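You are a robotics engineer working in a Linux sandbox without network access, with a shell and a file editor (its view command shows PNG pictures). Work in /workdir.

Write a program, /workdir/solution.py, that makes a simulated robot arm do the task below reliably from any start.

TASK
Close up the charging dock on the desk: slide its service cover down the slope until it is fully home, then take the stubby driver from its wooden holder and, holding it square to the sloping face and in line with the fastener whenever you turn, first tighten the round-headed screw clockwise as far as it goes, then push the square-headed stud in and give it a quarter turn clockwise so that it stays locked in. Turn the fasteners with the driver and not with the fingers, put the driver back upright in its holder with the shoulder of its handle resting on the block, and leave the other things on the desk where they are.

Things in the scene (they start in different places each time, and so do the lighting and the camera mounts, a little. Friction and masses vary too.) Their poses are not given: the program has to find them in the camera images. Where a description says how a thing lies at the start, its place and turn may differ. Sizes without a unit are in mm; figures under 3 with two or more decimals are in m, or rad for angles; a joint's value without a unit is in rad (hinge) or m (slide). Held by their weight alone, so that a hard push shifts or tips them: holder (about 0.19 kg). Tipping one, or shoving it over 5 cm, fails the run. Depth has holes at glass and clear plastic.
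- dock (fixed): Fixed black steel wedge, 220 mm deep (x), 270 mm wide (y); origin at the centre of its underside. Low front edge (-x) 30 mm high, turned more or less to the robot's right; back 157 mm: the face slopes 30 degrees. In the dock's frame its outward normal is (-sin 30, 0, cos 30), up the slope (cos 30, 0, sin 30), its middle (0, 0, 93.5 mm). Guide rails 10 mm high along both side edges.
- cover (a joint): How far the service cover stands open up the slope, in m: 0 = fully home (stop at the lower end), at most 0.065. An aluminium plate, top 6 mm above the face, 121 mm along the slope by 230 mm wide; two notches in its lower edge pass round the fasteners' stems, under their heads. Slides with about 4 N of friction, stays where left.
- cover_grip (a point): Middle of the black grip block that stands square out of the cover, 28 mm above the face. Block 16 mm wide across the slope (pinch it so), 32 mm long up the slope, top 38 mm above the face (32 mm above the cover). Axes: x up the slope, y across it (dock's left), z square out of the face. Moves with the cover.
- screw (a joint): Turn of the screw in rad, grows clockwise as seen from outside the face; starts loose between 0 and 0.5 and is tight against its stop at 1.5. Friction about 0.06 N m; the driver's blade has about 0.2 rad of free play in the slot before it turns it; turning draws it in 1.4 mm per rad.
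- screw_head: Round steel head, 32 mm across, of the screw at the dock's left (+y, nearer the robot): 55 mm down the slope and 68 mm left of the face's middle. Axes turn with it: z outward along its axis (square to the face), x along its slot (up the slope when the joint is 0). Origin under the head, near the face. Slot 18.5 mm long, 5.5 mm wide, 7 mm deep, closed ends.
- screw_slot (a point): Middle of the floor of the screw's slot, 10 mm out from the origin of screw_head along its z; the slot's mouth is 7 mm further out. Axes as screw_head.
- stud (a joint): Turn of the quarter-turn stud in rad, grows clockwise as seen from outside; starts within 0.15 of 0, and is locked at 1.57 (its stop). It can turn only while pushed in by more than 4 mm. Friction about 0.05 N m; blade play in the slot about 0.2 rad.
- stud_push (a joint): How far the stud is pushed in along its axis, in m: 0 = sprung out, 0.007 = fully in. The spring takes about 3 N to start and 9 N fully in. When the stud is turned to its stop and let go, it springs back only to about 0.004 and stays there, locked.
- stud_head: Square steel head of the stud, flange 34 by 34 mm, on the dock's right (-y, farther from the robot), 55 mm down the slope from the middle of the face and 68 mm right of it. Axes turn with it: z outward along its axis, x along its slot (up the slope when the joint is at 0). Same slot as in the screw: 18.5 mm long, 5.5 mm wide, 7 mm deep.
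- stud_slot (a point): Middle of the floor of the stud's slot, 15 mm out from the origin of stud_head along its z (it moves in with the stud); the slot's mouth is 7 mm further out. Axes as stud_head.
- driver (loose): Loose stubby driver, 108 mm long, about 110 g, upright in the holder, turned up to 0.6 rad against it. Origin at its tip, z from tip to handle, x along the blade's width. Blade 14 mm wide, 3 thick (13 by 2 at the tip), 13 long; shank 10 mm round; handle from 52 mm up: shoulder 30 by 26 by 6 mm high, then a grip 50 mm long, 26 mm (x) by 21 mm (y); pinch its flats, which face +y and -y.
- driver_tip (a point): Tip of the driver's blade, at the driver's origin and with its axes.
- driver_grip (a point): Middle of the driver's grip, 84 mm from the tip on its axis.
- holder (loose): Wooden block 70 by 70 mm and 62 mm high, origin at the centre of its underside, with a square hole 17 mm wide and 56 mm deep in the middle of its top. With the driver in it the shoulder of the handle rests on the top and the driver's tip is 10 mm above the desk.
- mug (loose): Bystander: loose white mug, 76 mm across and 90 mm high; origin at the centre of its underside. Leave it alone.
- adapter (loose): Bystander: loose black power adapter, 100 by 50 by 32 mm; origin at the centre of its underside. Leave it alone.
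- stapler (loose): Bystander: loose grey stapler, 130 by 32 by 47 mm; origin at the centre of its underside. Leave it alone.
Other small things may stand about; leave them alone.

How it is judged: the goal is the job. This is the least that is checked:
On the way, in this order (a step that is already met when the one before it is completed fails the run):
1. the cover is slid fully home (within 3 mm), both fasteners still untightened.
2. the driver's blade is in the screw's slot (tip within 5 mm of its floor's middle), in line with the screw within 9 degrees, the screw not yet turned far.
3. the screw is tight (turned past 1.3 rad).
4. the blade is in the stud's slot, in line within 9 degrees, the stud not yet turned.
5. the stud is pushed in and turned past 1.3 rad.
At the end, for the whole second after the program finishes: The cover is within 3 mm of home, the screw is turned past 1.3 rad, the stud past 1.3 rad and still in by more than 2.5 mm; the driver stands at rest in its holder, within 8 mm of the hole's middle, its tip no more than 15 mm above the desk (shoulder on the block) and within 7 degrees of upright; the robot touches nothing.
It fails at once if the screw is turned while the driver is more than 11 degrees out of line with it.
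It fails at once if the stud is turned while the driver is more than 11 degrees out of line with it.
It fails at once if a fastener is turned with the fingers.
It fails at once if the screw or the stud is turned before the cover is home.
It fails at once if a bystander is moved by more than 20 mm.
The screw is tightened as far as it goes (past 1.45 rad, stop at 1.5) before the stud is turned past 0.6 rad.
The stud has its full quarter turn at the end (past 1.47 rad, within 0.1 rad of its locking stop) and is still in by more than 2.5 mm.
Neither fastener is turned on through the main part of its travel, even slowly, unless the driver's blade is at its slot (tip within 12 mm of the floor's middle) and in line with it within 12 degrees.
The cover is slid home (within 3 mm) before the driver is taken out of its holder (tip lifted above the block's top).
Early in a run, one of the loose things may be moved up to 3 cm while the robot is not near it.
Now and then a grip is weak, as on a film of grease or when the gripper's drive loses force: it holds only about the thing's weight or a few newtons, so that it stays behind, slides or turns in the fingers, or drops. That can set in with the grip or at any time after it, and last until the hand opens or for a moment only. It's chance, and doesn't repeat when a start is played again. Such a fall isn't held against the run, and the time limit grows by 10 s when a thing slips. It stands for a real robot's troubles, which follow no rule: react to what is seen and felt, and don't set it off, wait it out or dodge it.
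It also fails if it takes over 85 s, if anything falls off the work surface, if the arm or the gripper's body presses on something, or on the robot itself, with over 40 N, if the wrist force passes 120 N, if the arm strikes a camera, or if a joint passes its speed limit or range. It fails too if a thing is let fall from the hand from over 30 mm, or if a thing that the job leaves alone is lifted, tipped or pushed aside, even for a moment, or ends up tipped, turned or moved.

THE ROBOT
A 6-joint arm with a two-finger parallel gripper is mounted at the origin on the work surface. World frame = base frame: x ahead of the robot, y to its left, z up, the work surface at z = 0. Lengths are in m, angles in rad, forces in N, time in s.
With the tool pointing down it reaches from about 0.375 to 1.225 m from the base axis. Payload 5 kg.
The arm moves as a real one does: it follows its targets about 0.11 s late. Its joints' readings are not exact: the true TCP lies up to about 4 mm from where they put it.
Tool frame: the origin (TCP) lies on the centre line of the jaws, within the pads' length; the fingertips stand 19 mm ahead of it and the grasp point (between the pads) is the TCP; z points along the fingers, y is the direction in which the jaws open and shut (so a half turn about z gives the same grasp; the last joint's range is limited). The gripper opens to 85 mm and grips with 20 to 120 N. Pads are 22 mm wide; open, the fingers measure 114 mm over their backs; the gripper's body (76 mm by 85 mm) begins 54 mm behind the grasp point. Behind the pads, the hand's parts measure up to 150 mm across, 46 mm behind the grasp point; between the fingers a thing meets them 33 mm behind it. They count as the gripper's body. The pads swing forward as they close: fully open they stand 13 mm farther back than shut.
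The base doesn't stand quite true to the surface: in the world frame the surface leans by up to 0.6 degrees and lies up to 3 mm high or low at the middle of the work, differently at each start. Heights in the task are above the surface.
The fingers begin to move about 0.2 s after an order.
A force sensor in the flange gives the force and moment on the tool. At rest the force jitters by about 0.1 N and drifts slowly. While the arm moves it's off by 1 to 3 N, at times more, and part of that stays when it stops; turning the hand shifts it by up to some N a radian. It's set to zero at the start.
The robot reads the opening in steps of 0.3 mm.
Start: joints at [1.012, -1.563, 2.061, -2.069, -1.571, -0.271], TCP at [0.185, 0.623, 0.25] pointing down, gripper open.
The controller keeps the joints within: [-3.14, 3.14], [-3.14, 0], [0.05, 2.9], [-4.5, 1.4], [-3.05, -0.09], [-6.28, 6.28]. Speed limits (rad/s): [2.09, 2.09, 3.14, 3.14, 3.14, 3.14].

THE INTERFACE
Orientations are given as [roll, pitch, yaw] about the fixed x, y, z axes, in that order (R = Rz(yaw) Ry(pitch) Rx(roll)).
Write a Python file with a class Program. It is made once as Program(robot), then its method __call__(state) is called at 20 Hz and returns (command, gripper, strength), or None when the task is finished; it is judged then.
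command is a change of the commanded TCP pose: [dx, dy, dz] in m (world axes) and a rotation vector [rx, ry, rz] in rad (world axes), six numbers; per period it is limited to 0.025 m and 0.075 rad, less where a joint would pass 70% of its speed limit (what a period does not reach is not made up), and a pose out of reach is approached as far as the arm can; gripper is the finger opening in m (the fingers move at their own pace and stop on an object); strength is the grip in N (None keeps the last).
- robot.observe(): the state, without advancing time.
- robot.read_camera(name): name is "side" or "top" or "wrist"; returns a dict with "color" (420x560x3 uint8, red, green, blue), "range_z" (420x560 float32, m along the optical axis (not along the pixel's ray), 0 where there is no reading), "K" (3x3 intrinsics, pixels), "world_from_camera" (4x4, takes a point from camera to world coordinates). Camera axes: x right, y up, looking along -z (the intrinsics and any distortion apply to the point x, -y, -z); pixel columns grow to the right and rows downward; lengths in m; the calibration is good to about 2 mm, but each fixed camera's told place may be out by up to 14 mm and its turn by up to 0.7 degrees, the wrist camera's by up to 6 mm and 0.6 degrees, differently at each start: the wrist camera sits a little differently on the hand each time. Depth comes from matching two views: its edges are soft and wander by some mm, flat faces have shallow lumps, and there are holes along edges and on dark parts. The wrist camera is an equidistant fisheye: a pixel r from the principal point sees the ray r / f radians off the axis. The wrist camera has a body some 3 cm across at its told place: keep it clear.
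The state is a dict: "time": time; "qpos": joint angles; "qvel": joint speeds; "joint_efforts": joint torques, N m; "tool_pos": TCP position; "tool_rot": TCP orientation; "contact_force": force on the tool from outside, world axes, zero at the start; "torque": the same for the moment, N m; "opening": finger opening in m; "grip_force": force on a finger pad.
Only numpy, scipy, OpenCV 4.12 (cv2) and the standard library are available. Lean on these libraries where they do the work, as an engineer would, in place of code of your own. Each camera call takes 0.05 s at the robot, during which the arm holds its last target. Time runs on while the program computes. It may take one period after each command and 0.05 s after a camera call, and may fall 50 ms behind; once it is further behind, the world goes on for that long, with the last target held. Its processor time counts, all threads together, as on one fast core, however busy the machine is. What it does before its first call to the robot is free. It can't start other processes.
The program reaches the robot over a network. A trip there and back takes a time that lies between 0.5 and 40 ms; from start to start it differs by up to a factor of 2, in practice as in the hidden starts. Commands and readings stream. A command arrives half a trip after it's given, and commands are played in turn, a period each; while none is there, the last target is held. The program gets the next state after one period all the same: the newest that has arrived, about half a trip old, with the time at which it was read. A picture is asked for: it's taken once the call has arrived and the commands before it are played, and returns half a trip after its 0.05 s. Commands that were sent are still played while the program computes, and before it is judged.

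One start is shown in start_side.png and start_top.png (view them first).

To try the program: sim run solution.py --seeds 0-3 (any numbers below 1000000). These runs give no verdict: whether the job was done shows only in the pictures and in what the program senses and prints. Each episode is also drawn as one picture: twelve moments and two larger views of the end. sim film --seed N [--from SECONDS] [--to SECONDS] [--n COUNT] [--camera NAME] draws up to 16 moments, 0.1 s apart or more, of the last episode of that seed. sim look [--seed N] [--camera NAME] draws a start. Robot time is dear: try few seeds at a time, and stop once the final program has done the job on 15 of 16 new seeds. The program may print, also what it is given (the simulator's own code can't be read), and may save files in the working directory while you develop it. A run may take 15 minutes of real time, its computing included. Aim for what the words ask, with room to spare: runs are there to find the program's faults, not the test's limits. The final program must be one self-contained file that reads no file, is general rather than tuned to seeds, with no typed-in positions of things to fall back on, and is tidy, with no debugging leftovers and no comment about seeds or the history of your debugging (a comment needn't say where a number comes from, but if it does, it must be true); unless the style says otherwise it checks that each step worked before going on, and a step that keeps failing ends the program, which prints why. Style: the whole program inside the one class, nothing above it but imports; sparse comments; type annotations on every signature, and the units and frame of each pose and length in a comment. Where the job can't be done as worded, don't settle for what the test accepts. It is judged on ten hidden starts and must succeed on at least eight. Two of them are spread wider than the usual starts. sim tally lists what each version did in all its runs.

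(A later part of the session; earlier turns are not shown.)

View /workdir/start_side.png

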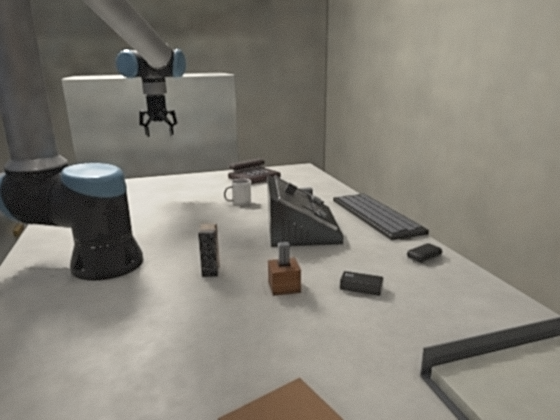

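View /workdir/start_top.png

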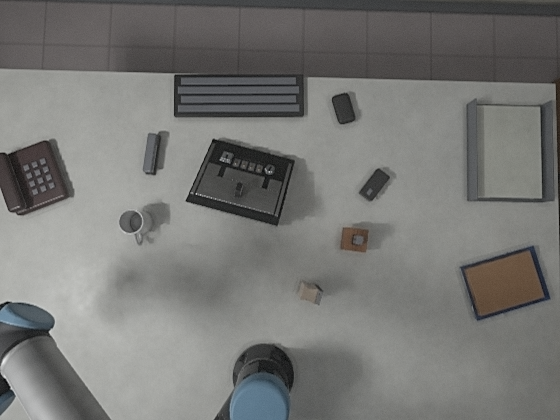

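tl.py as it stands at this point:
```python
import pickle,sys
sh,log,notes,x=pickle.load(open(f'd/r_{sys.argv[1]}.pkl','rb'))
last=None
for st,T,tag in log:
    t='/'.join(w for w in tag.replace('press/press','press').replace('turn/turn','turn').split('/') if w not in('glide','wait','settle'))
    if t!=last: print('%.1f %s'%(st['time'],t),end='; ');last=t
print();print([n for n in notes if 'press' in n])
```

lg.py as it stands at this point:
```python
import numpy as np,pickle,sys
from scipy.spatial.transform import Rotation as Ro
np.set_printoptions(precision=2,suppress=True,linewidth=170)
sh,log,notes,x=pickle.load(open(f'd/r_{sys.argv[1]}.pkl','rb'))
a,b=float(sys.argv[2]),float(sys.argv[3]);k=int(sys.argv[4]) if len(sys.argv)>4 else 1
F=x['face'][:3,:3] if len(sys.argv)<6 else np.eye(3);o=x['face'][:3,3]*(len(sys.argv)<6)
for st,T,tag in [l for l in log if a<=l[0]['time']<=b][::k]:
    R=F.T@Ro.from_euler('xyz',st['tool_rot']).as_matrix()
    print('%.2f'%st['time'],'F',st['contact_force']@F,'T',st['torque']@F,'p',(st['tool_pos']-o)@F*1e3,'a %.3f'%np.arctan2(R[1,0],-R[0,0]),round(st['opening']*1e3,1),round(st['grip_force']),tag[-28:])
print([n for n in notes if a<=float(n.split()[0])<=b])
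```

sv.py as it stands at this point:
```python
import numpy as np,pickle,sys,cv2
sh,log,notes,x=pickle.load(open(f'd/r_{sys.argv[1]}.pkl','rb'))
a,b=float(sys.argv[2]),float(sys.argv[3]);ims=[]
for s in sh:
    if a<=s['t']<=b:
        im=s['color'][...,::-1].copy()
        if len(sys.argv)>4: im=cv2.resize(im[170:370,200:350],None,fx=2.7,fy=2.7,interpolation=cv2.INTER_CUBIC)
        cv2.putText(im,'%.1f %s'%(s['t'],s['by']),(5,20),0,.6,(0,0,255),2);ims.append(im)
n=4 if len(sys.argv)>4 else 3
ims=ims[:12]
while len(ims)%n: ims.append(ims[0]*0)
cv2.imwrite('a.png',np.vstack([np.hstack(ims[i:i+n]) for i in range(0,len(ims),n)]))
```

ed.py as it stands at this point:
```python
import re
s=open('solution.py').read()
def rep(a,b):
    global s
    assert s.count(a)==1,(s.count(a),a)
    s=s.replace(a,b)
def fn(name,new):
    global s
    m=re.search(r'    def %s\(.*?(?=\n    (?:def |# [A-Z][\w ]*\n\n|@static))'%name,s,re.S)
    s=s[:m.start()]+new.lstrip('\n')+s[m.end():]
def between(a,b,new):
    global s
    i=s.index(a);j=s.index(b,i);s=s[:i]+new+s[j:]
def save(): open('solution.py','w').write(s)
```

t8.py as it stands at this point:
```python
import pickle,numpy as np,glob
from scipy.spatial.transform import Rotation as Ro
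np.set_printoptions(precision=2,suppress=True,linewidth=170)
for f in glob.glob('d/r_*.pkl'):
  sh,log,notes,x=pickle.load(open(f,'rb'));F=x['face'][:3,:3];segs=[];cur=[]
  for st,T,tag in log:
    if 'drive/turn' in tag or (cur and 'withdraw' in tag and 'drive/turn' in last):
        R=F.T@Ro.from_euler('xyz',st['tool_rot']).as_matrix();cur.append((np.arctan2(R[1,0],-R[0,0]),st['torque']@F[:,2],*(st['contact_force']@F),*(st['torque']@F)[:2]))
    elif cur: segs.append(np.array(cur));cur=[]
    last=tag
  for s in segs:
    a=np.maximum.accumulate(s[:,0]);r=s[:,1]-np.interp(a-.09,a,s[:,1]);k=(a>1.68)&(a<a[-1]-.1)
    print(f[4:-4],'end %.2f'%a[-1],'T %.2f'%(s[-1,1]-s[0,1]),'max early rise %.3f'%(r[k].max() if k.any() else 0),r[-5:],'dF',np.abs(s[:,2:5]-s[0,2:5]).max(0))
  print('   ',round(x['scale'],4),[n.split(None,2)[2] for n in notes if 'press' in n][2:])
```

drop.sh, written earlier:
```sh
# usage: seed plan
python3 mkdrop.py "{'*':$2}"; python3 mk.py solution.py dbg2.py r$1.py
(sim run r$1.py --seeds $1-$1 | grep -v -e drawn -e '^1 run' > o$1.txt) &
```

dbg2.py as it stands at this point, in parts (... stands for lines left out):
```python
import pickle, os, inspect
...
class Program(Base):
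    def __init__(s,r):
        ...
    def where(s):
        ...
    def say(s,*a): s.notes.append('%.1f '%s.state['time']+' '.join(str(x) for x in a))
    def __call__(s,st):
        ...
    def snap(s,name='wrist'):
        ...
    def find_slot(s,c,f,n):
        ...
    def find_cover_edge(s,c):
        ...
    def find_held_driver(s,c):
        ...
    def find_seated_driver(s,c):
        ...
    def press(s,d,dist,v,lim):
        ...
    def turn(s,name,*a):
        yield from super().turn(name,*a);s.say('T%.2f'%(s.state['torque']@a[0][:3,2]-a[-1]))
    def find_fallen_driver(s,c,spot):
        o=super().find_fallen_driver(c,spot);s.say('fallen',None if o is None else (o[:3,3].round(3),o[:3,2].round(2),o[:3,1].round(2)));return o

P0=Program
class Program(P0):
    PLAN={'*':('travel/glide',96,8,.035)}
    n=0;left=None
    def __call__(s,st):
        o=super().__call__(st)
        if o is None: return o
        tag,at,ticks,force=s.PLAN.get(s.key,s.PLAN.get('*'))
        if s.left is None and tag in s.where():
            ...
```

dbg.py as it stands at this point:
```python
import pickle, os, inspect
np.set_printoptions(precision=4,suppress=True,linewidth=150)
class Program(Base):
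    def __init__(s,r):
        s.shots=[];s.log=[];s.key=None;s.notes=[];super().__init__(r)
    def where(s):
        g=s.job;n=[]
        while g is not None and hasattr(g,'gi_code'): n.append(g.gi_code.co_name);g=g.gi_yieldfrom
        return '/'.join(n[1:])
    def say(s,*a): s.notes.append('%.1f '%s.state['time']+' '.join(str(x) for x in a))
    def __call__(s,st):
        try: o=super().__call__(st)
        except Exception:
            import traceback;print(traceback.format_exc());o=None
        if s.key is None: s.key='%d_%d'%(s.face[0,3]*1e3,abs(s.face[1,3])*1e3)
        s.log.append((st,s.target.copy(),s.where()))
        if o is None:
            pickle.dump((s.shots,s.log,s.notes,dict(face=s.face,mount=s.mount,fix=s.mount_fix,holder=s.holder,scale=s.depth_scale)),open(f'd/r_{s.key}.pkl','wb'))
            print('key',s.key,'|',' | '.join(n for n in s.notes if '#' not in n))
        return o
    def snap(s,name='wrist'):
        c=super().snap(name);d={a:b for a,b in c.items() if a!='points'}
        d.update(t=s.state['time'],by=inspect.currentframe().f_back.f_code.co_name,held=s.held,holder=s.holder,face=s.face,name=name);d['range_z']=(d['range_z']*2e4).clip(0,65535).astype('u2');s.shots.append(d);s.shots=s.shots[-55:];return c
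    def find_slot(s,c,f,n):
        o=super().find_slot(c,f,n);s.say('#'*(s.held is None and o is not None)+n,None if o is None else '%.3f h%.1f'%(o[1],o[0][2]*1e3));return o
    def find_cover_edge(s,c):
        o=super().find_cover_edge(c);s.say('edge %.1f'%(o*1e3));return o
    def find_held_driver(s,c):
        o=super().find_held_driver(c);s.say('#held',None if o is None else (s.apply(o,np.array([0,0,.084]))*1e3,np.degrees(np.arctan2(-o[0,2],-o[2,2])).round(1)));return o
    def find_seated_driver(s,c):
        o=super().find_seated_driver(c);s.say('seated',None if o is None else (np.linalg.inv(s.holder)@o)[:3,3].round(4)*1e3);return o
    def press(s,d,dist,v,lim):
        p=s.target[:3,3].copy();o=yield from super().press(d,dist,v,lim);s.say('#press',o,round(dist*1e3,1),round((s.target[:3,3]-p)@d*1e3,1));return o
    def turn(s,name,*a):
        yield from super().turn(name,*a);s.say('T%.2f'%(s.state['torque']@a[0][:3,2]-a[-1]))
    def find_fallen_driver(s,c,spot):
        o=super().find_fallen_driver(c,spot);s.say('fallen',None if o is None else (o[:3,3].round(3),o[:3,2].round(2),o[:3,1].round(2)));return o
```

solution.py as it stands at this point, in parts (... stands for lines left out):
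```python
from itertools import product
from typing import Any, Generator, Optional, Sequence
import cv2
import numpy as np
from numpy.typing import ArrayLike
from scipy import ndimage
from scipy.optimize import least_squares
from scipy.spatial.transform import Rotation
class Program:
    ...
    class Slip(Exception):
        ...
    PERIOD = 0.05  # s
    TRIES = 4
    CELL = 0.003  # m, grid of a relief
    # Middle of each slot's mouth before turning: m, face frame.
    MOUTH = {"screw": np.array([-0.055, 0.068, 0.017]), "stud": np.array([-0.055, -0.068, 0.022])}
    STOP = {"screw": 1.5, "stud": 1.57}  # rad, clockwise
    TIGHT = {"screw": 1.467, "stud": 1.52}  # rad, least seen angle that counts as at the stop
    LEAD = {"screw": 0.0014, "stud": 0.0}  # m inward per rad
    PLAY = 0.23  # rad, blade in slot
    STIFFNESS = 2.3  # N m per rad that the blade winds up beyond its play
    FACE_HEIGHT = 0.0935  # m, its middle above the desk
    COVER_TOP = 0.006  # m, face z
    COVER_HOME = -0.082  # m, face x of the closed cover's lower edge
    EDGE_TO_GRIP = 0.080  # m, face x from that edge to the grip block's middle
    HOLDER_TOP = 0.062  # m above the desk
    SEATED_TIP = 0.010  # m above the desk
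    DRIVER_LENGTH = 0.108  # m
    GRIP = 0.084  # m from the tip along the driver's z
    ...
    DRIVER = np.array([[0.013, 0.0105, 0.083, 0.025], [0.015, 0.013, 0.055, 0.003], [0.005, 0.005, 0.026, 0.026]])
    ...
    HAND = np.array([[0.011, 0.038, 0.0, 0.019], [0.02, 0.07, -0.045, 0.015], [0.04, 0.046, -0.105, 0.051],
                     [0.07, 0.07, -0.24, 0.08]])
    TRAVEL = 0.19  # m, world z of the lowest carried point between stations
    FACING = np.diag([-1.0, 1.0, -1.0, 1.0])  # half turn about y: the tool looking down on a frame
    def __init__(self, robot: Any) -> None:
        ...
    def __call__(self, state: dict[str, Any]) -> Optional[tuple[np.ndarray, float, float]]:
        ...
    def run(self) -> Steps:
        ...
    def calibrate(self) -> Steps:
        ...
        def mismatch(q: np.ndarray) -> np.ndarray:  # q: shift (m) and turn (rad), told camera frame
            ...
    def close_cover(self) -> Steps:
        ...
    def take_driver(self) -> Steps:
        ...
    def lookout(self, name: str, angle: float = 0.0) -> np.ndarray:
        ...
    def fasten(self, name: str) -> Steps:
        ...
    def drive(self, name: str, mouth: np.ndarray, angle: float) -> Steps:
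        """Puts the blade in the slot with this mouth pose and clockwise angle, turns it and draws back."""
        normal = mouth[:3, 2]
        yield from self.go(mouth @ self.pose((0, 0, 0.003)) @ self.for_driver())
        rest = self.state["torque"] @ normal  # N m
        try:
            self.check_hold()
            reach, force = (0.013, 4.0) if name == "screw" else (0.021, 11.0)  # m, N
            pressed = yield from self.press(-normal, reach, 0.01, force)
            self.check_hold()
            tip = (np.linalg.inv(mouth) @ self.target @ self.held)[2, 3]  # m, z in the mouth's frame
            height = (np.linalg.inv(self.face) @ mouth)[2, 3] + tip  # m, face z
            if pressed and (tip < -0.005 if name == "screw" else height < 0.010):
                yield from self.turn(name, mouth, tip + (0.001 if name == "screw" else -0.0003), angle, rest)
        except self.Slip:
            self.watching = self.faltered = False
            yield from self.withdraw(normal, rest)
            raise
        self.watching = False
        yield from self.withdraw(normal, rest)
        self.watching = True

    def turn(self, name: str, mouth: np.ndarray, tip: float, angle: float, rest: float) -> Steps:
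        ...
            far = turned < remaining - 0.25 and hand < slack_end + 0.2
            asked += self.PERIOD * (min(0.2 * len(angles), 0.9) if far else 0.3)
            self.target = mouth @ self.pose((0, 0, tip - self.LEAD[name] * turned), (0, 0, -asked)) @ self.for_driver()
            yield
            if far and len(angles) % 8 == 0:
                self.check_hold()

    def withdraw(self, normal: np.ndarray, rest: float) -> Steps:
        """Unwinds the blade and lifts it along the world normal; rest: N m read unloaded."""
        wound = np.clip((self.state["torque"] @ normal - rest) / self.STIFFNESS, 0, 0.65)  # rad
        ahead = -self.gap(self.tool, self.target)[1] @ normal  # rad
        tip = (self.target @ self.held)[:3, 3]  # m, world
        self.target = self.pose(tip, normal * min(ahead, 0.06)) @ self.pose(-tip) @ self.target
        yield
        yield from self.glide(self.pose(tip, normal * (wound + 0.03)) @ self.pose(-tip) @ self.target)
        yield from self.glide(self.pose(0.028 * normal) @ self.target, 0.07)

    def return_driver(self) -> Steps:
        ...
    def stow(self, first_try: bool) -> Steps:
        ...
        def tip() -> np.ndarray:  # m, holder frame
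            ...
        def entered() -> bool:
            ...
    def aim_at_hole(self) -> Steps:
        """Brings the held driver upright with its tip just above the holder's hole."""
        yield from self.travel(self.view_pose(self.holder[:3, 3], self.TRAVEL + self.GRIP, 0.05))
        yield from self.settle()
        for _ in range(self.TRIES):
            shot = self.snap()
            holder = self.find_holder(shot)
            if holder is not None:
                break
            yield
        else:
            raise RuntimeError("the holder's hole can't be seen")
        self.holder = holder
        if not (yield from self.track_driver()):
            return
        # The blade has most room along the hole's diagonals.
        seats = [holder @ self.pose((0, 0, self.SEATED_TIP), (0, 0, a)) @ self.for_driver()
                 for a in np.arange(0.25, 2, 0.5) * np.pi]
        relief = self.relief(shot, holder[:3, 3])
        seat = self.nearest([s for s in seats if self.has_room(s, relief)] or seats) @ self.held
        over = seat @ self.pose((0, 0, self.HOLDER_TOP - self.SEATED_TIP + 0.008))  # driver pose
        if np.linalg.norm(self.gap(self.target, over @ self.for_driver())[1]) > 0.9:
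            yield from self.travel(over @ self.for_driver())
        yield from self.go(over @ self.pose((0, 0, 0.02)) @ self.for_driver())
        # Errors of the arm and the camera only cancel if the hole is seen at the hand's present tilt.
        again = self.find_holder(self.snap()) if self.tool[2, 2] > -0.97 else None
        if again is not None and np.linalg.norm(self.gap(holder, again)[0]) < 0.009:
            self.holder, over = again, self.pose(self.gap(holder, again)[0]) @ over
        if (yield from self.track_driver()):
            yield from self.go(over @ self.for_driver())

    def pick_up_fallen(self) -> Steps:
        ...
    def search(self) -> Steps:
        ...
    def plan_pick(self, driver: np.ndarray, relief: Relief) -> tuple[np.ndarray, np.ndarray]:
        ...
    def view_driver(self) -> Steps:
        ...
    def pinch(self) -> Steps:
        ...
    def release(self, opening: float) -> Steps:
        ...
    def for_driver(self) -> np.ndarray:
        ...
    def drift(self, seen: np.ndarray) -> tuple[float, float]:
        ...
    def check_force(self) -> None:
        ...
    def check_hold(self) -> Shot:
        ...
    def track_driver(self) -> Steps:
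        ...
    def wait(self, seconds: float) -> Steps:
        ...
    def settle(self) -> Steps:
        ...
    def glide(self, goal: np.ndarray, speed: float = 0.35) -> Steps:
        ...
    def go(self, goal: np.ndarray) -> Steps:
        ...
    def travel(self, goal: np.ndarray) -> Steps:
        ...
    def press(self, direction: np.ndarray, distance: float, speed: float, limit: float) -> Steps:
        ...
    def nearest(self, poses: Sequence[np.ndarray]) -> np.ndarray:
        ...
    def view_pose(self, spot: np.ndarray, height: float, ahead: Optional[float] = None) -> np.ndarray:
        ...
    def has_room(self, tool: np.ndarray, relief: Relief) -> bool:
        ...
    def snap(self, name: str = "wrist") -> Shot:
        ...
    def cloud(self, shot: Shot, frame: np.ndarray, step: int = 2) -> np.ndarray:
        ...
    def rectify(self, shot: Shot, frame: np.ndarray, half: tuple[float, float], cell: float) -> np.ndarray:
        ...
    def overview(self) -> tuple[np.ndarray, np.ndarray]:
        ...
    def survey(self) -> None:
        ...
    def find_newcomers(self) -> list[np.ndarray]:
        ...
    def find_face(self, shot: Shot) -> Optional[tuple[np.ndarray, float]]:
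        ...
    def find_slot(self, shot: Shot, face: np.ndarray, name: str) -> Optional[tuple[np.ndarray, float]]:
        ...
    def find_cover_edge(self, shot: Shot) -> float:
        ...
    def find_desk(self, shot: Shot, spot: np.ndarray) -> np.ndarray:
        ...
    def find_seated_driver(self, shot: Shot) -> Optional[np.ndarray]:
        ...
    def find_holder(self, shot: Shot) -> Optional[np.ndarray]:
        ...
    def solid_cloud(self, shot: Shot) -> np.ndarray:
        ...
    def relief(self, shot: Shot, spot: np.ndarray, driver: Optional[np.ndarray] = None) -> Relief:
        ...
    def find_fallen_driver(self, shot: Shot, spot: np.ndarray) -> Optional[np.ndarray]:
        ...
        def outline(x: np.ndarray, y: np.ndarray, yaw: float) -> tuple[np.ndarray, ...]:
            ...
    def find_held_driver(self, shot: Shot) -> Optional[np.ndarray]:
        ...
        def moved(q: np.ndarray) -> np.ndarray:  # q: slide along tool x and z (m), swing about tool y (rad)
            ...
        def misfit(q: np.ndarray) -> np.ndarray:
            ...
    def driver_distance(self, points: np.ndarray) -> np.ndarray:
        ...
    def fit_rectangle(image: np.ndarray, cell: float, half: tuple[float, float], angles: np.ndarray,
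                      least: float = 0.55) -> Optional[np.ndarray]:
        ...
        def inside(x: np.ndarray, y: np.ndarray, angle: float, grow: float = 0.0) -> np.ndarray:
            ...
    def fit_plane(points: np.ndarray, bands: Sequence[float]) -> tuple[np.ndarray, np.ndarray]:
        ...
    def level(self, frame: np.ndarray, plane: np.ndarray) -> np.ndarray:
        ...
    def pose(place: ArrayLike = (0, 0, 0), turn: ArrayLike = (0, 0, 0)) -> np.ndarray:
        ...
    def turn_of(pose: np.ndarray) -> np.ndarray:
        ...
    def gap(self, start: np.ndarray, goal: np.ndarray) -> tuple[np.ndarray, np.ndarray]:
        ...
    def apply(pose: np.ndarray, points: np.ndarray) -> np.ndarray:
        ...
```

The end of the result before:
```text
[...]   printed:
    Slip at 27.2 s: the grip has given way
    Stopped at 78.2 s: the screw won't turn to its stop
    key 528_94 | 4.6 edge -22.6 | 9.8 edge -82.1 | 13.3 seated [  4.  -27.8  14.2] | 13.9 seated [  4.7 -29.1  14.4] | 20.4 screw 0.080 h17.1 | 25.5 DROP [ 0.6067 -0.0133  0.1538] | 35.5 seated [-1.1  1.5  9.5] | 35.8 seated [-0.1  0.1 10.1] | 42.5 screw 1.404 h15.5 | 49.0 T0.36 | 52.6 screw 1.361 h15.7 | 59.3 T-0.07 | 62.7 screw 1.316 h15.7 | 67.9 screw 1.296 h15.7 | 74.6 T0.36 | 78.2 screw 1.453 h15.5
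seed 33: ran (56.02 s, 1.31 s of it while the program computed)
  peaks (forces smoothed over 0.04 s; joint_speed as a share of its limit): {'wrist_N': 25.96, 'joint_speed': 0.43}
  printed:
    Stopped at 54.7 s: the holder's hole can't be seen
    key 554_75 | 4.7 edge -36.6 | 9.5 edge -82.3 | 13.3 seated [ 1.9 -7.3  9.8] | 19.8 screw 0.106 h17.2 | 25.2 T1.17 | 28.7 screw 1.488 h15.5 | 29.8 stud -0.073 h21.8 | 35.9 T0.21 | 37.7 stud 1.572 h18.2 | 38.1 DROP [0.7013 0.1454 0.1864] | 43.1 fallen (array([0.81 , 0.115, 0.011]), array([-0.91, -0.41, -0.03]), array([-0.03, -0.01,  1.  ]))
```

```bash
cd /workdir; python3 tl.py 528_94; python3 lg.py 528_94 44.5 51 3;python3 lg.py 528_94 55 61 4; python3 sv.py 554_75 43 60; cp a.png b.png; python3 sv.py 528_94 42 61 z
```

View /workdir/a.png

View /workdir/b.png

```text
0.0 calibrate/go; 4.6 close_cover/go; 6.1 close_cover/press; 7.0 close_cover/pinch; 7.5 close_cover/press; 9.8 close_cover/release; 10.2 close_cover; 10.6 take_driver/view_driver/travel; 12.7 take_driver/view_driver/go; 13.9 take_driver/go; 15.0 take_driver/press; 15.9 take_driver/pinch; 16.4 take_driver; 17.4 travel; 19.7 fasten/go; 20.4 fasten/drive/go; 21.1 fasten/drive/press; 22.5 fasten/drive/turn; 25.8 fasten/drive/withdraw; 27.2 return_driver/stow; 27.3 return_driver/stow/aim_at_hole/travel; 29.5 return_driver/stow/aim_at_hole; 29.7 return_driver/stow/aim_at_hole/go; 31.3 return_driver/stow/press; 33.6 return_driver/stow/release; 34.1 return_driver/stow; 34.7 return_driver/view_driver/go; 35.5 take_driver/view_driver/go; 35.8 take_driver/go; 36.7 take_driver/press; 37.6 take_driver/pinch; 38.2 take_driver; 39.1 travel; 41.7 fasten/go; 42.5 fasten/drive/go; 44.3 fasten/drive/press; 45.5 fasten/drive/turn; 49.0 fasten/drive/withdraw; 50.2 fasten/go; 52.6 fasten/drive/go; 54.4 fasten/drive/press; 55.6 fasten/drive/turn; 59.3 fasten/drive/withdraw; 60.2 fasten/go; 62.7 fasten/drive/go; 64.4 fasten/drive/press; 65.3 fasten/drive/withdraw; 66.3 fasten/go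; 67.9 fasten/drive/go; 69.5 fasten/drive/press; 70.7 fasten/drive/turn; 74.6 fasten/drive/withdraw; 75.8 fasten/go; 78.2 ; 
['7.0 #press False 35.0 35.0', '8.9 #press False 56.4 56.4', '9.8 #press True 7.0 2.8', '15.9 #press False 50.0 50.0', '22.5 #press True 13.0 9.9', '32.2 #press False 24.0 24.0', '33.0 #press False 32.8 32.8', '33.6 #press True 9.0 3.2', '37.6 #press False 50.0 50.0', '45.5 #press True 13.0 8.3', '55.6 #press True 13.0 8.5', '65.3 #press True 13.0 4.7', '70.7 #press True 13.0 8.5']
44.54 F [-1.07 -6.01 -0.1 ] T [ 0.02  1.15 -0.02] p [-56.1   67.88 102.17] a 1.404 19.9 98 fasten/drive/press/press
44.69 F [-1.29 -5.5   0.32] T [ 0.03  1.15 -0.02] p [-56.09  67.89 100.7 ] a 1.404 19.9 98 fasten/drive/press/press
44.84 F [-1.04 -5.37 -0.26] T [ 0.02  1.15 -0.02] p [-56.09  67.89  99.19] a 1.404 19.9 98 fasten/drive/press/press
44.99 F [-1.38 -5.64  0.58] T [ 0.01  1.15 -0.02] p [-56.09  67.88  97.7 ] a 1.404 19.9 98 fasten/drive/press/press
45.14 F [-1.57 -5.75 -0.35] T [ 0.03  1.14 -0.01] p [-56.09  67.88  96.21] a 1.404 19.9 98 fasten/drive/press/press
45.29 F [ 0.04 -5.45  7.15] T [ 0.01  0.74 -0.01] p [-56.17  67.88  94.89] a 1.404 19.9 99 asten/drive/press/press/wait
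45.44 F [-1.66 -5.91  2.46] T [ 0.    1.26 -0.01] p [-56.24  67.88  95.03] a 1.404 19.9 98 asten/drive/press/press/wait
45.64 F [-1.61 -5.46  0.08] T [ 0.02  1.15 -0.02] p [-56.09  67.88  95.26] a 1.411 19.9 98 fasten/drive/turn/turn
45.79 F [-0.7  -5.36 -0.25] T [ 0.02  1.15 -0.03] p [-56.12  67.87  95.8 ] a 1.449 19.9 98 fasten/drive/turn/turn
45.94 F [-1.13 -5.52 -0.4 ] T [ 0.02  1.15 -0.02] p [-56.11  67.87  95.82] a 1.493 19.9 98 fasten/drive/turn/turn
46.09 F [-2.23 -5.36 -0.77] T [-0.02  1.56 -0.02] p [-56.17  67.88  95.86] a 1.538 19.9 98 fasten/drive/turn/turn
46.24 F [-3.92 -5.6  -0.51] T [-0.09  2.1  -0.01] p [-56.27  67.87  95.92] a 1.583 19.9 98 fasten/drive/turn/turn
46.39 F [-5.22 -6.21 -0.72] T [-0.09  2.45  0.02] p [-56.36  67.88  95.98] a 1.628 19.9 98 fasten/drive/turn/turn
46.54 F [-6.55 -4.95 -1.3 ] T [-0.01  2.66  0.08] p [-56.4   67.88  95.98] a 1.673 19.9 98 fasten/drive/turn/turn
46.69 F [-6.88 -6.25 -1.54] T [-0.08  2.82  0.16] p [-56.44  67.87  96.  ] a 1.718 19.9 98 fasten/drive/turn/turn
46.84 F [-7.17 -5.83 -1.62] T [0.09 3.03 0.25] p [-56.49  67.91  96.  ] a 1.763 19.9 98 fasten/drive/turn/turn
46.99 F [-7.59 -6.73 -1.2 ] T [-0.3   2.99  0.33] p [-56.5   67.86  96.02] a 1.808 19.9 98 fasten/drive/turn/turn
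47.14 F [-7.78 -6.6  -0.79] T [-0.41  3.1   0.47] p [-56.52  67.83  96.02] a 1.853 19.9 98 fasten/drive/turn/turn
47.29 F [-8.36 -6.2   0.24] T [-0.26  3.13  0.52] p [-56.57  67.83  96.08] a 1.898 19.9 98 fasten/drive/turn/turn
47.44 F [-8.47 -6.64 -0.33] T [-0.35  3.17  0.62] p [-56.61  67.84  96.12] a 1.943 19.9 98 fasten/drive/turn/turn
47.59 F [-8.53 -7.08  0.08] T [-0.35  3.25  0.72] p [-56.63  67.85  96.14] a 1.988 19.9 98 fasten/drive/turn/turn
47.74 F [-8.88 -6.57  0.42] T [-0.37  3.31  0.8 ] p [-56.66  67.84  96.14] a 2.033 19.9 99 fasten/drive/turn/turn
47.89 F [-9.43 -6.64 -0.15] T [-0.37  3.39  0.89] p [-56.68  67.86  96.15] a 2.078 19.9 99 fasten/drive/turn/turn
48.04 F [-3.71 -6.48 15.41] T [-0.17  1.31  0.32] p [-56.89  67.93  96.98] a 2.123 19.9 101 fasten/drive/turn/turn
48.19 F [-0.03 -4.88 23.66] T [-0.04  0.13  0.33] p [-57.1   68.03  97.91] a 2.168 19.9 102 fasten/drive/turn/turn
48.34 F [-0.24 -2.96 25.24] T [0.57 0.33 0.34] p [-57.16  68.03  98.22] a 2.213 19.9 102 fasten/drive/turn/turn
48.49 F [ 0.07 -8.   26.44] T [-0.78 -0.08  0.36] p [-57.15  67.91  98.25] a 2.258 19.9 103 fasten/drive/turn/turn
48.64 F [-1.27 -4.77 23.83] T [0.54 0.56 0.34] p [-57.24  68.09  98.29] a 2.303 19.9 102 fasten/drive/turn/turn
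48.79 F [-0.5  -7.46 26.13] T [-0.34  0.32  0.35] p [-57.25  68.08  98.29] a 2.348 19.9 103 fasten/drive/turn/turn
48.94 F [-1.9  -6.02 26.19] T [-0.07  0.51  0.33] p [-57.28  68.08  98.31] a 2.393 19.9 103 fasten/drive/turn/turn
49.09 F [-1.81 -5.49 25.64] T [-0.07  0.56  0.27] p [-57.3   68.08  98.31] a 2.419 19.9 102 fasten/drive/withdraw/glide
49.24 F [-0.58 -4.68 25.8 ] T [-0.05  0.48  0.25] p [-57.28  68.07  98.31] a 2.382 19.9 103 fasten/drive/withdraw/glide
49.39 F [ 0.37 -7.51 25.66] T [-0.42  0.04  0.23] p [-57.22  68.05  98.28] a 2.279 19.9 103 fasten/drive/withdraw/glide
49.54 F [ 0.08 -7.05 24.74] T [-0.44  0.06  0.29] p [-57.16  68.01  98.28] a 2.229 19.9 102 fasten/drive/withdraw/glide
49.69 F [-6.72 -8.07  3.14] T [-0.73  2.37  0.32] p [-56.85  67.94  98.87] a 2.223 19.9 100 fasten/drive/withdraw/glide
49.84 F [-2.52 -5.04 -1.95] T [-0.    1.14 -0.08] p [-56.28  67.91 103.57] a 2.223 19.9 99 fasten/drive/withdraw/glide
49.99 F [-3.21 -4.91 -1.16] T [-0.01  1.15 -0.08] p [-56.33  67.93 112.51] a 2.223 19.9 99 fasten/drive/withdraw/glide
50.14 F [-3.27 -5.35 -0.05] T [-0.    1.15 -0.08] p [-56.37  67.94 120.26] a 2.223 19.9 99 fasten/drive/withdraw/glide
50.29 F [-3.38 -5.59 -0.64] T [-0.    1.15 -0.08] p [-56.36  67.94 123.37] a 2.222 19.9 99 fasten/go/glide
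50.44 F [-3.58 -5.47 -0.8 ] T [ 0.    1.16 -0.08] p [-56.06  67.94 123.76] a 2.207 19.9 99 fasten/go/glide
50.59 F [-3.85 -5.6   1.3 ] T [-0.    1.16 -0.07] p [-54.27  67.96 124.3 ] a 2.112 19.9 99 fasten/go/glide
50.74 F [-2.66 -5.8  -0.59] T [ 0.    1.16 -0.05] p [-51.05  67.97 125.32] a 1.940 19.9 99 fasten/go/glide
50.89 F [-2.53 -5.04 -0.79] T [ 0.01  1.15 -0.04] p [-47.51  67.95 126.43] a 1.752 19.9 99 fasten/go/glide
['45.5 #press True 13.0 8.3', '45.5 #held (array([0.2268, 0.    , 0.7079]), np.float64(0.1))', '49.0 T0.36']
55.02 F [-0.77 -5.71  0.52] T [ 0.03  1.15 -0.02] p [-56.1   67.97  98.88] a 1.361 19.9 99 fasten/drive/press/press
55.22 F [-0.86 -5.59  0.09] T [ 0.02  1.15 -0.01] p [-56.1   67.97  96.88] a 1.361 19.9 99 fasten/drive/press/press
55.42 F [ 0.3  -5.31  6.59] T [ 0.03  0.8  -0.02] p [-56.13  67.96  94.94] a 1.361 19.9 100 asten/drive/press/press/wait
55.62 F [-1.44 -5.56  1.8 ] T [ 0.01  1.24 -0.01] p [-56.2   67.97  95.06] a 1.361 19.9 99 fasten/drive/turn/turn
55.87 F [-1.07 -6.33 -0.17] T [ 0.01  1.16 -0.02] p [-56.14  67.95  95.78] a 1.392 19.9 99 fasten/drive/turn/turn
56.07 F [-0.98 -5.75  0.14] T [ 0.02  1.15 -0.03] p [-56.13  67.95  95.89] a 1.450 19.9 99 fasten/drive/turn/turn
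56.27 F [-3.85 -6.11  0.06] T [-0.06  1.77 -0.02] p [-56.23  67.95  95.95] a 1.510 19.9 99 fasten/drive/turn/turn
56.47 F [-5.04 -5.87 -0.51] T [-0.13  2.4   0.02] p [-56.35  67.94  96.01] a 1.570 19.9 99 fasten/drive/turn/turn
56.67 F [-5.33 -6.08 -0.96] T [-0.18  2.66  0.09] p [-56.42  67.94  96.03] a 1.630 19.9 99 fasten/drive/turn/turn
56.87 F [-6.96 -6.76 -0.44] T [-0.33  2.8   0.19] p [-56.47  67.93  96.05] a 1.690 19.9 99 fasten/drive/turn/turn
57.07 F [-8.06 -6.47 -1.7 ] T [-0.15  3.08  0.33] p [-56.51  67.95  96.06] a 1.750 19.9 99 fasten/drive/turn/turn
57.27 F [-8.43 -4.37 -1.23] T [0.29 3.44 0.44] p [-56.58  68.01  96.06] a 1.810 19.9 99 fasten/drive/turn/turn
57.47 F [-9.13 -4.96 -2.6 ] T [0.46 3.69 0.61] p [-56.64  68.05  96.07] a 1.870 19.9 99 fasten/drive/turn/turn
57.67 F [-8.43 -7.06 -0.24] T [-0.45  3.2   0.7 ] p [-56.65  67.92  96.18] a 1.930 19.9 99 fasten/drive/turn/turn
57.87 F [-8.91 -7.13 -0.26] T [-0.47  3.32  0.81] p [-56.67  67.9   96.19] a 1.990 19.9 99 fasten/drive/turn/turn
58.07 F [-5.14 -5.73  9.64] T [-0.35  2.    0.32] p [-56.79  67.96  96.51] a 2.050 19.9 101 fasten/drive/turn/turn
58.27 F [-0.23 -4.69 24.62] T [0.07 0.26 0.33] p [-57.11  68.1   97.87] a 2.110 19.9 103 fasten/drive/turn/turn
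58.47 F [ 0.71 -7.02 25.9 ] T [-0.49 -0.11  0.34] p [-57.17  68.06  98.23] a 2.170 19.9 103 fasten/drive/turn/turn
58.67 F [-2.3  -3.6  24.71] T [0.93 0.85 0.36] p [-57.2   68.06  98.26] a 2.230 19.9 103 fasten/drive/turn/turn
58.87 F [-0.23 -7.08 25.21] T [-0.07  0.41  0.36] p [-57.28  68.13  98.3 ] a 2.290 19.9 103 fasten/drive/turn/turn
59.07 F [-1.72 -5.44 24.94] T [-0.06  0.54  0.34] p [-57.3   68.15  98.31] a 2.350 19.9 103 fasten/drive/turn/turn
59.27 F [ 1.68 -2.71 32.65] T [ 0.94 -0.88 -0.09] p [-57.35  68.21  98.49] a 2.410 19.9 103 fasten/drive/withdraw
59.47 F [ 8.14 -0.21 27.37] T [ 1.92 -2.51 -0.11] p [-57.15  68.52  99.28] a 2.396 19.9 103 fasten/drive/withdraw/glide
59.67 F [ 4.5  -2.01 21.  ] T [ 1.15 -1.76 -0.09] p [-56.89  68.17 100.19] a 2.381 19.9 102 fasten/drive/withdraw/glide
59.87 F [-4.14 -4.62 -0.65] T [-0.    1.15 -0.08] p [-56.34  68.04 106.47] a 2.380 19.9 99 fasten/drive/withdraw/glide
60.07 F [-3.05 -4.96 -0.57] T [-0.    1.15 -0.08] p [-56.42  68.05 118.08] a 2.380 19.9 99 fasten/drive/withdraw/glide
60.27 F [-3.5  -4.96 -0.89] T [-0.    1.15 -0.09] p [-56.42  68.05 123.35] a 2.380 19.9 99 fasten/go/glide
60.47 F [-4.06 -5.56 -1.13] T [-0.01  1.17 -0.09] p [-55.76  68.06 123.85] a 2.344 19.9 99 fasten/go/glide
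60.67 F [-3.69 -5.3  -0.37] T [-0.    1.15 -0.08] p [-52.48  68.07 124.87] a 2.156 19.9 99 fasten/go/glide
60.87 F [-2.18 -6.41 -0.72] T [ 0.    1.15 -0.05] p [-48.03  68.05 126.28] a 1.903 19.9 99 fasten/go/glide
['55.6 #press True 13.0 8.5', '55.6 #held (array([0.4429, 0.    , 0.653 ]), np.float64(0.4))', '59.3 T-0.07']
```

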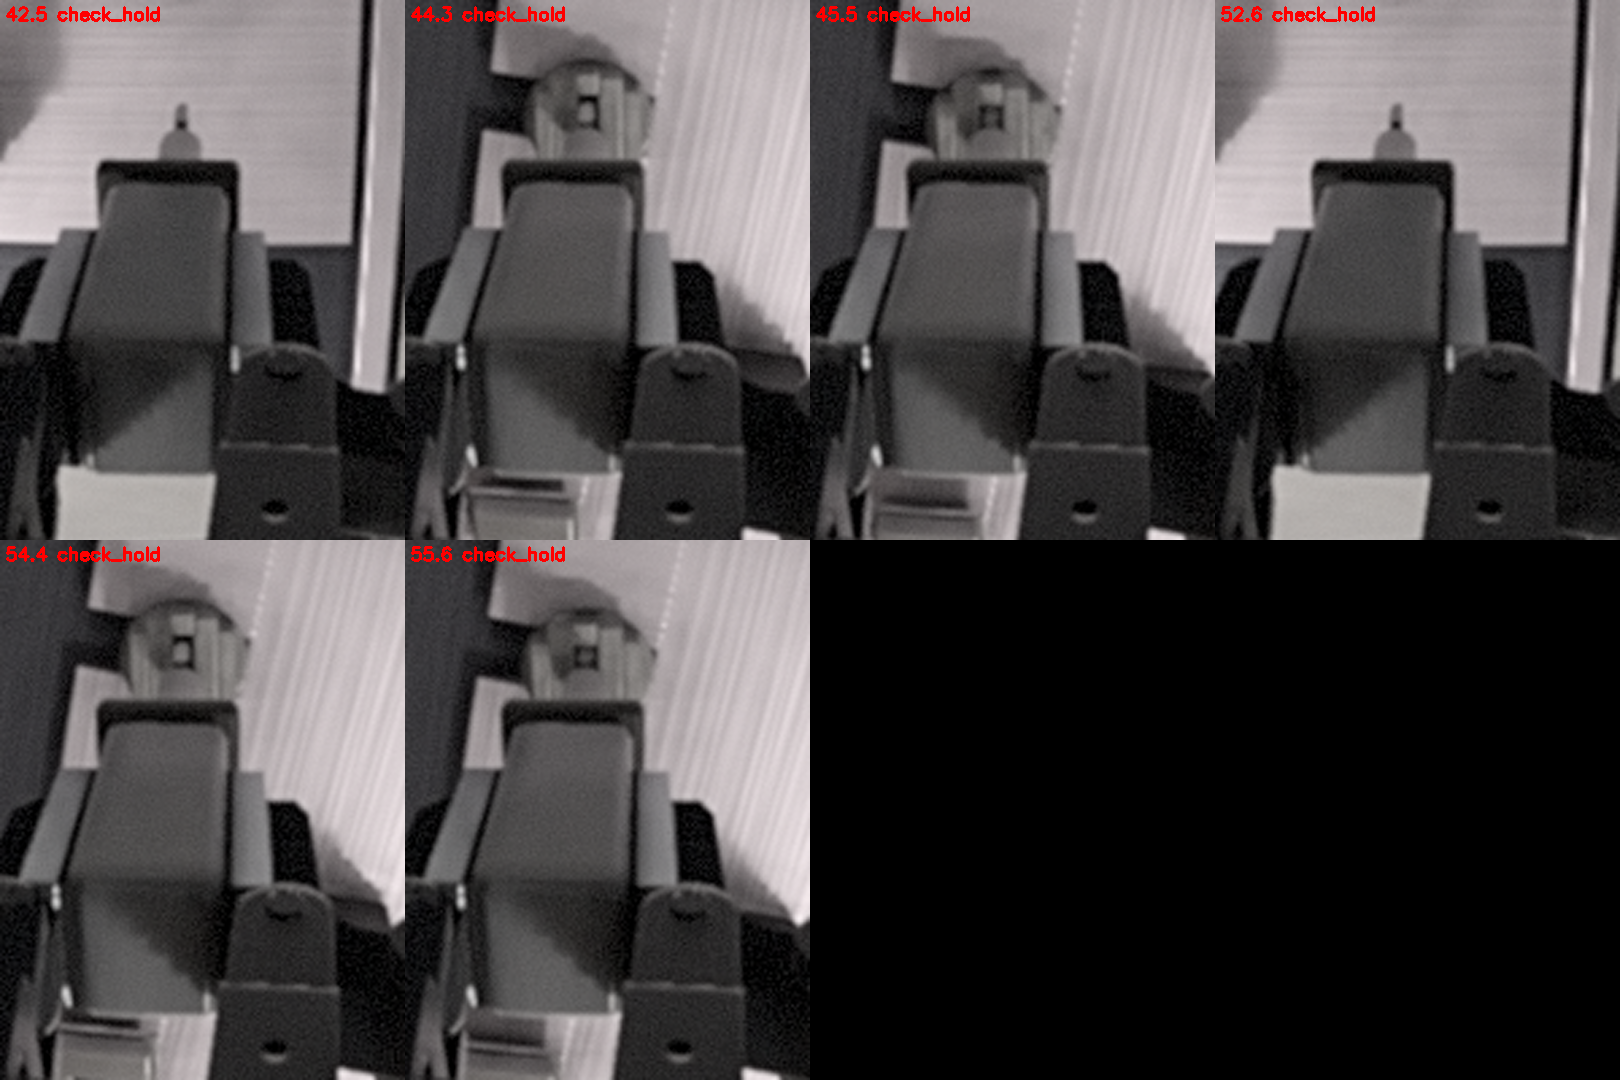

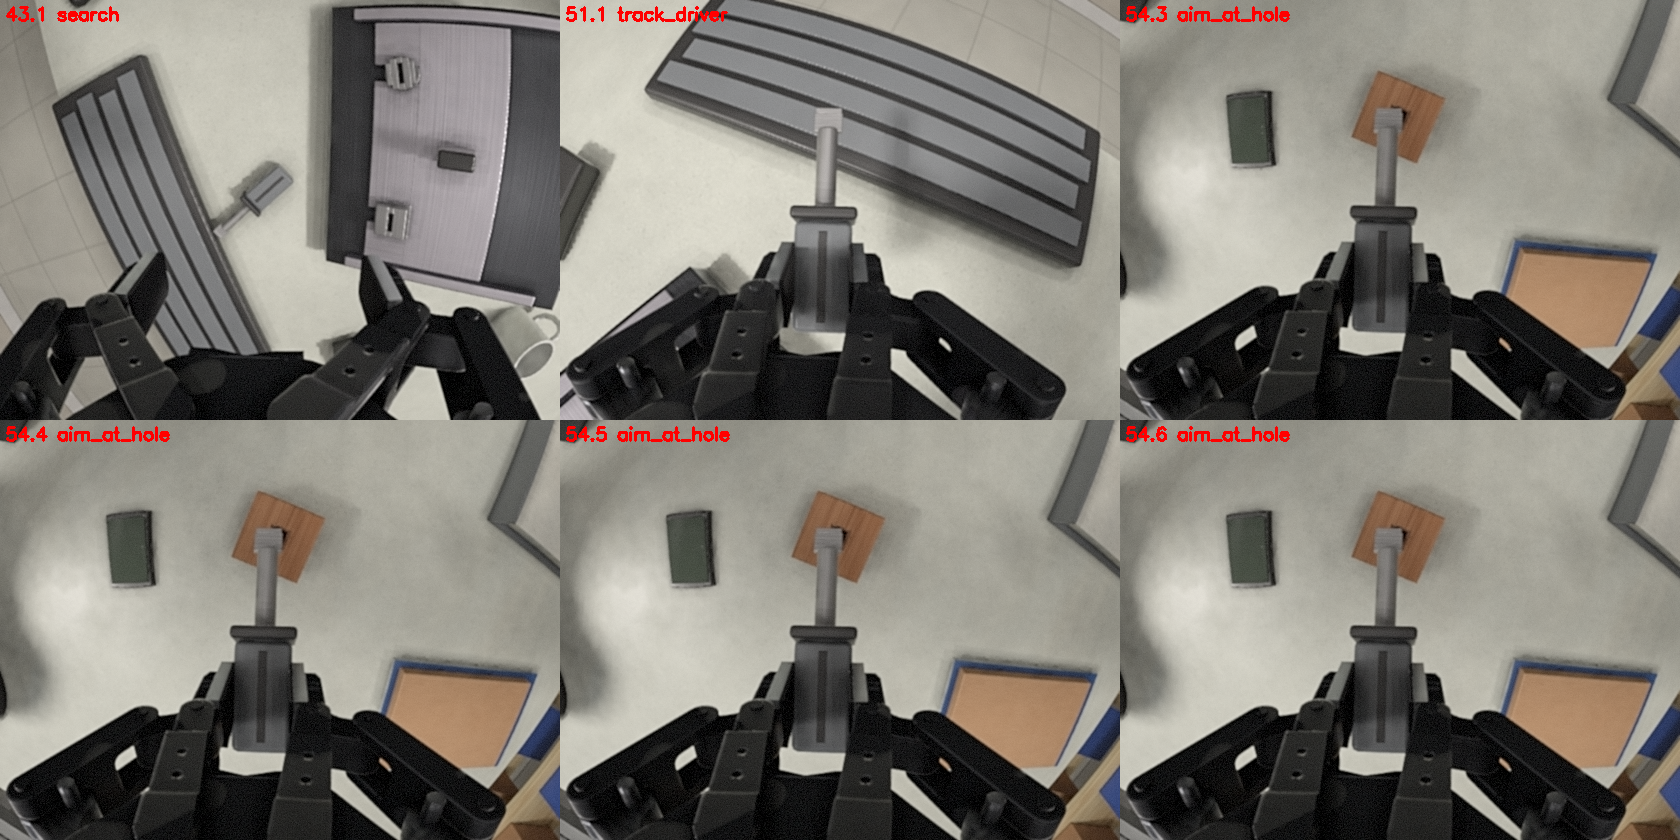

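```bash
cd /workdir; python3 - <<'E'
from ed import *
fn('fasten','''
    def inspect(self, name: str, angle: float) -> Steps:
        """Looks at a slot with the hand turned clockwise by angle; returns what find_slot does."""
        yield from self.go(self.lookout(name, angle))
        return self.find_slot(self.check_hold(), self.face, name)

    def fasten(self, name: str) -> Steps:
        view = 0.0  # rad, the hand's clockwise turn for looking
        for aside in (0.0, 0.0, 0.001, -0.001, None):  # m across the slot
            slot = yield from self.inspect(name, view)
            if slot is None:
                continue
            mouth, angle = slot  # m, face frame; rad
            if angle > self.TIGHT[name] and (name == "screw" or self.MOUTH[name][2] - mouth[2] > 0.0028):
                return
            if aside is None:
                break
            if abs(angle - view) > 0.7:
                # Seen crosswise, a lit wall hides part of the slot's width.
                mouth, angle = (yield from self.inspect(name, angle)) or slot
            yield from self.drive(name, self.face @ self.pose(mouth, (0, 0, -angle)) @ self.pose((0, aside, 0)), angle)
            view = self.STOP[name] if name == "stud" else 0.0
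        raise RuntimeError(f"the {name} won't turn to its stop")
''')
rep('''rest = self.state["torque"] @ normal  # N m''','''rest = self.state["torque"]  # N m, world axes''')
rep('tip + (0.001 if name','tip + (0.0004 if name')
fn('turn','''
    def turn(self, name: str, mouth: np.ndarray, tip: float, angle: float, rest: np.ndarray) -> Steps:
        """Turns on from angle until the stop is felt. tip: m, z in the mouth's frame; rest: unloaded moment, N m.

        The screw's resistance grows all the way in, so the stop is told by a steep rise, not by a level.
        """
        normal = mouth[:3, 2]
        remaining = self.STOP[name] - angle
        slack_end = remaining + self.PLAY  # the hand's turn at which an unloaded blade would meet the stop
        least = self.peak + 0.1 if name == "screw" else -np.inf  # N m
        centring = np.zeros(3)  # m, world
        asked, angles, torques = 0.0, [], []
        while asked < slack_end + 0.7:
            self.check_force()
            hand = asked + self.gap(self.tool, self.target)[1] @ normal
            moment = self.state["torque"] - rest
            torque = moment @ normal
            angles.append(max([hand, *angles[-1:]]))
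            torques.append(torque)
            self.peak = max(self.peak, torque)
            rise = torque - np.interp(hand - 0.09, angles, torques)
            at_stop = hand > slack_end - 0.05 and rise > 0.125 and torque > least
            if at_stop or rise < -0.25 or torque > 1.9:
                return
            # An off-centre blade climbs out of the slot, so give way to the side force on it.
            push = np.cross(normal, moment) / self.LEVER  # N, world
            centring = np.clip(centring + 1.5e-5 * (push - np.clip(push, -0.7, 0.7)), -0.0015, 0.0015)
            turned = np.clip(hand - self.PLAY - max(torque, 0) / self.STIFFNESS, 0, remaining)
            far = turned < remaining - 0.25 and hand < slack_end + 0.2
            asked += self.PERIOD * (min(0.2 * len(angles), 0.9) if far else 0.3)
            blade = mouth @ self.pose((0, 0, tip - self.LEAD[name] * turned), (0, 0, -asked))
            self.target = self.pose(centring) @ blade @ self.for_driver()
            yield
            if far and len(angles) % 8 == 0:
                self.check_hold()
''')
rep('''    def withdraw(self, normal: np.ndarray, rest: float) -> Steps:
        """Unwinds the blade and lifts it along the world normal; rest: N m read unloaded."""
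        wound = np.clip((self.state["torque"] @ normal - rest) /''','''    def withdraw(self, normal: np.ndarray, rest: np.ndarray) -> Steps:
        """Unwinds the blade and lifts it along the world normal; rest: unloaded moment, N m."""
        wound = np.clip((self.state["torque"] - rest) @ normal /''')
rep('''    FACE_HEIGHT =''','''    LEVER = 0.3  # m, roughly, from the force sensor to the blade
    FACE_HEIGHT =''')
rep('''        yield from self.travel(self.view_pose(self.holder[:3, 3], self.TRAVEL + self.GRIP, 0.05))
''','''        aside = 0.06 if self.held[0, 3] > 0.02 else 0.0  # m along tool y: a slanting driver would hide the hole
        view = self.view_pose(self.holder[:3, 3], self.TRAVEL + self.GRIP, 0.05)
        yield from self.travel(max((view @ self.pose((0, y, 0)) for y in (aside, -aside)),
                                   key=lambda pose: np.hypot(*pose[:2, 3])))
''')
save()
E
sed -i "s/s.state\['torque'\]@a\[0\]\[:3,2\]-a\[-1\]/(s.state['torque']-a[-1])@a[0][:3,2]/" dbg.py; rm d/r_*
. ./drop.sh 32 "('drive/turn',55,1,.0222)"; . ./drop.sh 33 "('travel/glide',96,8,.035)";  . ./drop.sh 30 "('drive/turn',56,1,.0222)"; . ./drop.sh 34 "('drive/turn',95,1,.0222)"; wait; cat o3[0234].txt; python3 t8.py
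```

```text
seed 30: ran (67.55 s, 1.26 s of it while the program computed)
  peaks (forces smoothed over 0.04 s; joint_speed as a share of its limit): {'wrist_N': 21.46, 'joint_speed': 0.43}
  printed:
    Slip at 34.4 s: the driver has moved 6.5 mm and 0.02 rad in the fingers
    Done at 66.1 s
    key 526_50 | 4.8 edge -43.3 | 9.3 edge -81.9 | 12.8 seated [10.9  5.   8.7] | 13.3 seated [11.1  5.4  8.6] | 19.6 screw 0.441 h17.0 | 24.8 T1.25 | 28.3 screw 1.481 h15.9 | 29.4 stud 0.129 h21.6 | 32.5 DROP [0.6369 0.1156 0.1459] | 42.9 seated [-0.5  0.1  9.8] | 43.2 seated [ 0.   0.1 10.1] | 49.9 stud 0.267 h21.0 | 55.7 T0.22 | 57.4 stud 1.562 h18.0 | 66.1 seated [-0.   0.3  9.9]
seed 32: ran (72.08 s, 1.49 s of it while the program computed)
  peaks (forces smoothed over 0.04 s; joint_speed as a share of its limit): {'wrist_N': 27.03, 'joint_speed': 0.42}
  printed:
    Slip at 27.1 s: the grip has given way
    Done at 70.6 s
    key 528_94 | 4.7 edge -22.6 | 9.7 edge -82.3 | 13.2 seated [  4.  -27.8  14.1] | 13.8 seated [  4.7 -29.1  14.6] | 20.4 screw 0.082 h17.1 | 25.5 DROP [ 0.6068 -0.0135  0.1538] | 35.2 seated [-1.3  1.3  9.6] | 35.6 seated [-0.1  0.1 10. ] | 42.3 screw 1.403 h15.5 | 44.1 screw 1.386 h15.7 | 49.1 T1.12 | 52.6 screw 1.488 h15.4 | 53.8 stud -0.129 h21.7 | 59.9 T0.11 | 61.8 stud 1.567 h18.2 | 70.6 seated [-1.6  1.5  9.8]
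seed 33: ran (63.57 s, 1.55 s of it while the program computed)
  peaks (forces smoothed over 0.04 s; joint_speed as a share of its limit): {'wrist_N': 26.53, 'joint_speed': 0.44}
  printed:
    Done at 62.1 s
    key 554_75 | 4.7 edge -36.8 | 9.6 edge -82.1 | 13.3 seated [ 1.8 -7.4  9.9] | 19.9 screw 0.105 h17.2 | 25.3 T1.19 | 28.8 screw 1.486 h15.5 | 30.0 stud -0.070 h21.9 | 36.0 T0.17 | 37.9 stud 1.573 h18.2 | 38.3 DROP [0.7014 0.1455 0.1866] | 43.3 fallen (array([0.804, 0.132, 0.011]), array([-0.76, -0.65, -0.06]), array([-0.65,  0.76,  0.04])) | 62.1 seated [ 1.3 -1.8 11.1]
seed 34: ran (70.16 s, 1.81 s of it while the program computed)
  peaks (forces smoothed over 0.04 s; joint_speed as a share of its limit): {'wrist_N': 19.25, 'joint_speed': 0.41}
  printed:
    Slip at 36.4 s: the grip has given way
    Done at 68.5 s
    key 515_103 | 4.6 edge -28.5 | 9.8 edge -82.1 | 13.3 seated [5.6 7.6 8.3] | 13.7 seated [5.7 7.8 8.2] | 20.3 screw -0.002 h17.1 | 26.0 T1.09 | 29.5 screw 1.490 h15.3 | 30.6 stud 0.108 h21.9 | 35.2 DROP [0.6191 0.1752 0.1469] | 44.9 seated [-0.8  0.9  9.8] | 45.3 seated [-0.1 -0.  10.1] | 52.1 stud 1.194 h18.0 | 53.8 stud 1.190 h18.1 | 57.9 T0.14 | 59.8 stud 1.560 h18.3 | 68.5 seated [-0.8  0.9  9.8]
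554_75 end 2.23 T 1.19 max early rise 0.073 [ 0.07  0.05 -0.14  0.09  0.17] dF [ 3.22  5.82 10.63]
554_75 end 1.89 T 0.18 max early rise -0.004 [0.03 0.04 0.08 0.11 0.13] dF [2.41 3.63 1.27]
    0.998 ['True 7.0 3.1', 'False 50.0 50.0', 'True 13.0 9.9', 'True 21.0 17.2', 'False 41.0 41.0', 'False 14.0 14.0', 'False 24.0 24.0', 'False 33.6 33.6', 'True 9.0 2.3']
515_103 end 2.20 T 1.11 max early rise 0.063 [0.04 0.04 0.04 0.06 0.16] dF [ 1.84  3.21 14.75]
515_103 end 1.48 T -0.03 max early rise 0.000 [-0.01 -0.    0.01 -0.01 -0.06] dF [2.33 2.22 6.32]
515_103 end 1.89 T 0.15 max early rise -0.009 [0.02 0.04 0.07 0.1  0.13] dF [1.92 1.14 0.96]
    1.0043 ['True 7.0 2.6', 'False 50.0 50.0', 'True 13.0 10.0', 'True 21.0 17.2', 'False 24.0 24.0', 'False 28.1 28.1', 'True 9.0 3.0', 'False 50.0 50.0', 'True 21.0 13.5', 'False 24.0 24.0', 'False 33.0 33.0', 'True 9.0 3.0']
528_94 end 2.15 T 0.52 max early rise 0.057 [ 0.02  0.05  0.05  0.05 -0.38] dF [ 5.6   4.92 12.2 ]
528_94 end 2.24 T 1.12 max early rise 0.314 [ 0.01 -0.02  0.03  0.09  0.15] dF [5.42 2.21 2.97]
528_94 end 1.89 T 0.12 max early rise -0.001 [0.04 0.08 0.09 0.12 0.14] dF [4.69 5.95 1.38]
    1.0049 ['True 7.0 2.8', 'False 50.0 50.0', 'True 13.0 9.8', 'False 24.0 24.0', 'False 32.8 32.8', 'True 9.0 3.0', 'False 50.0 50.0', 'True 13.0 8.5', 'True 21.0 17.2', 'False 24.0 24.0', 'False 33.0 33.0', 'True 9.0 3.0']
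526_50 end 2.20 T 1.28 max early rise 0.076 [0.09 0.06 0.06 0.09 0.15] dF [3.42 3.66 7.48]
526_50 end 0.68 T 0.33 max early rise 0.000 [0.01 0.06 0.1  0.11 0.16] dF [3.65 2.84 4.74]
526_50 end 1.88 T 0.24 max early rise 0.009 [0.01 0.05 0.09 0.11 0.13] dF [2.52 5.12 1.67]
    0.9955 ['True 7.0 2.5', 'False 50.0 50.0', 'True 13.0 9.4', 'True 21.0 17.1', 'False 24.0 24.0', 'False 32.9 32.9', 'True 9.0 2.8', 'False 50.0 50.0', 'True 21.0 16.2', 'False 24.0 24.0', 'False 32.9 32.9', 'True 9.0 2.5']
```

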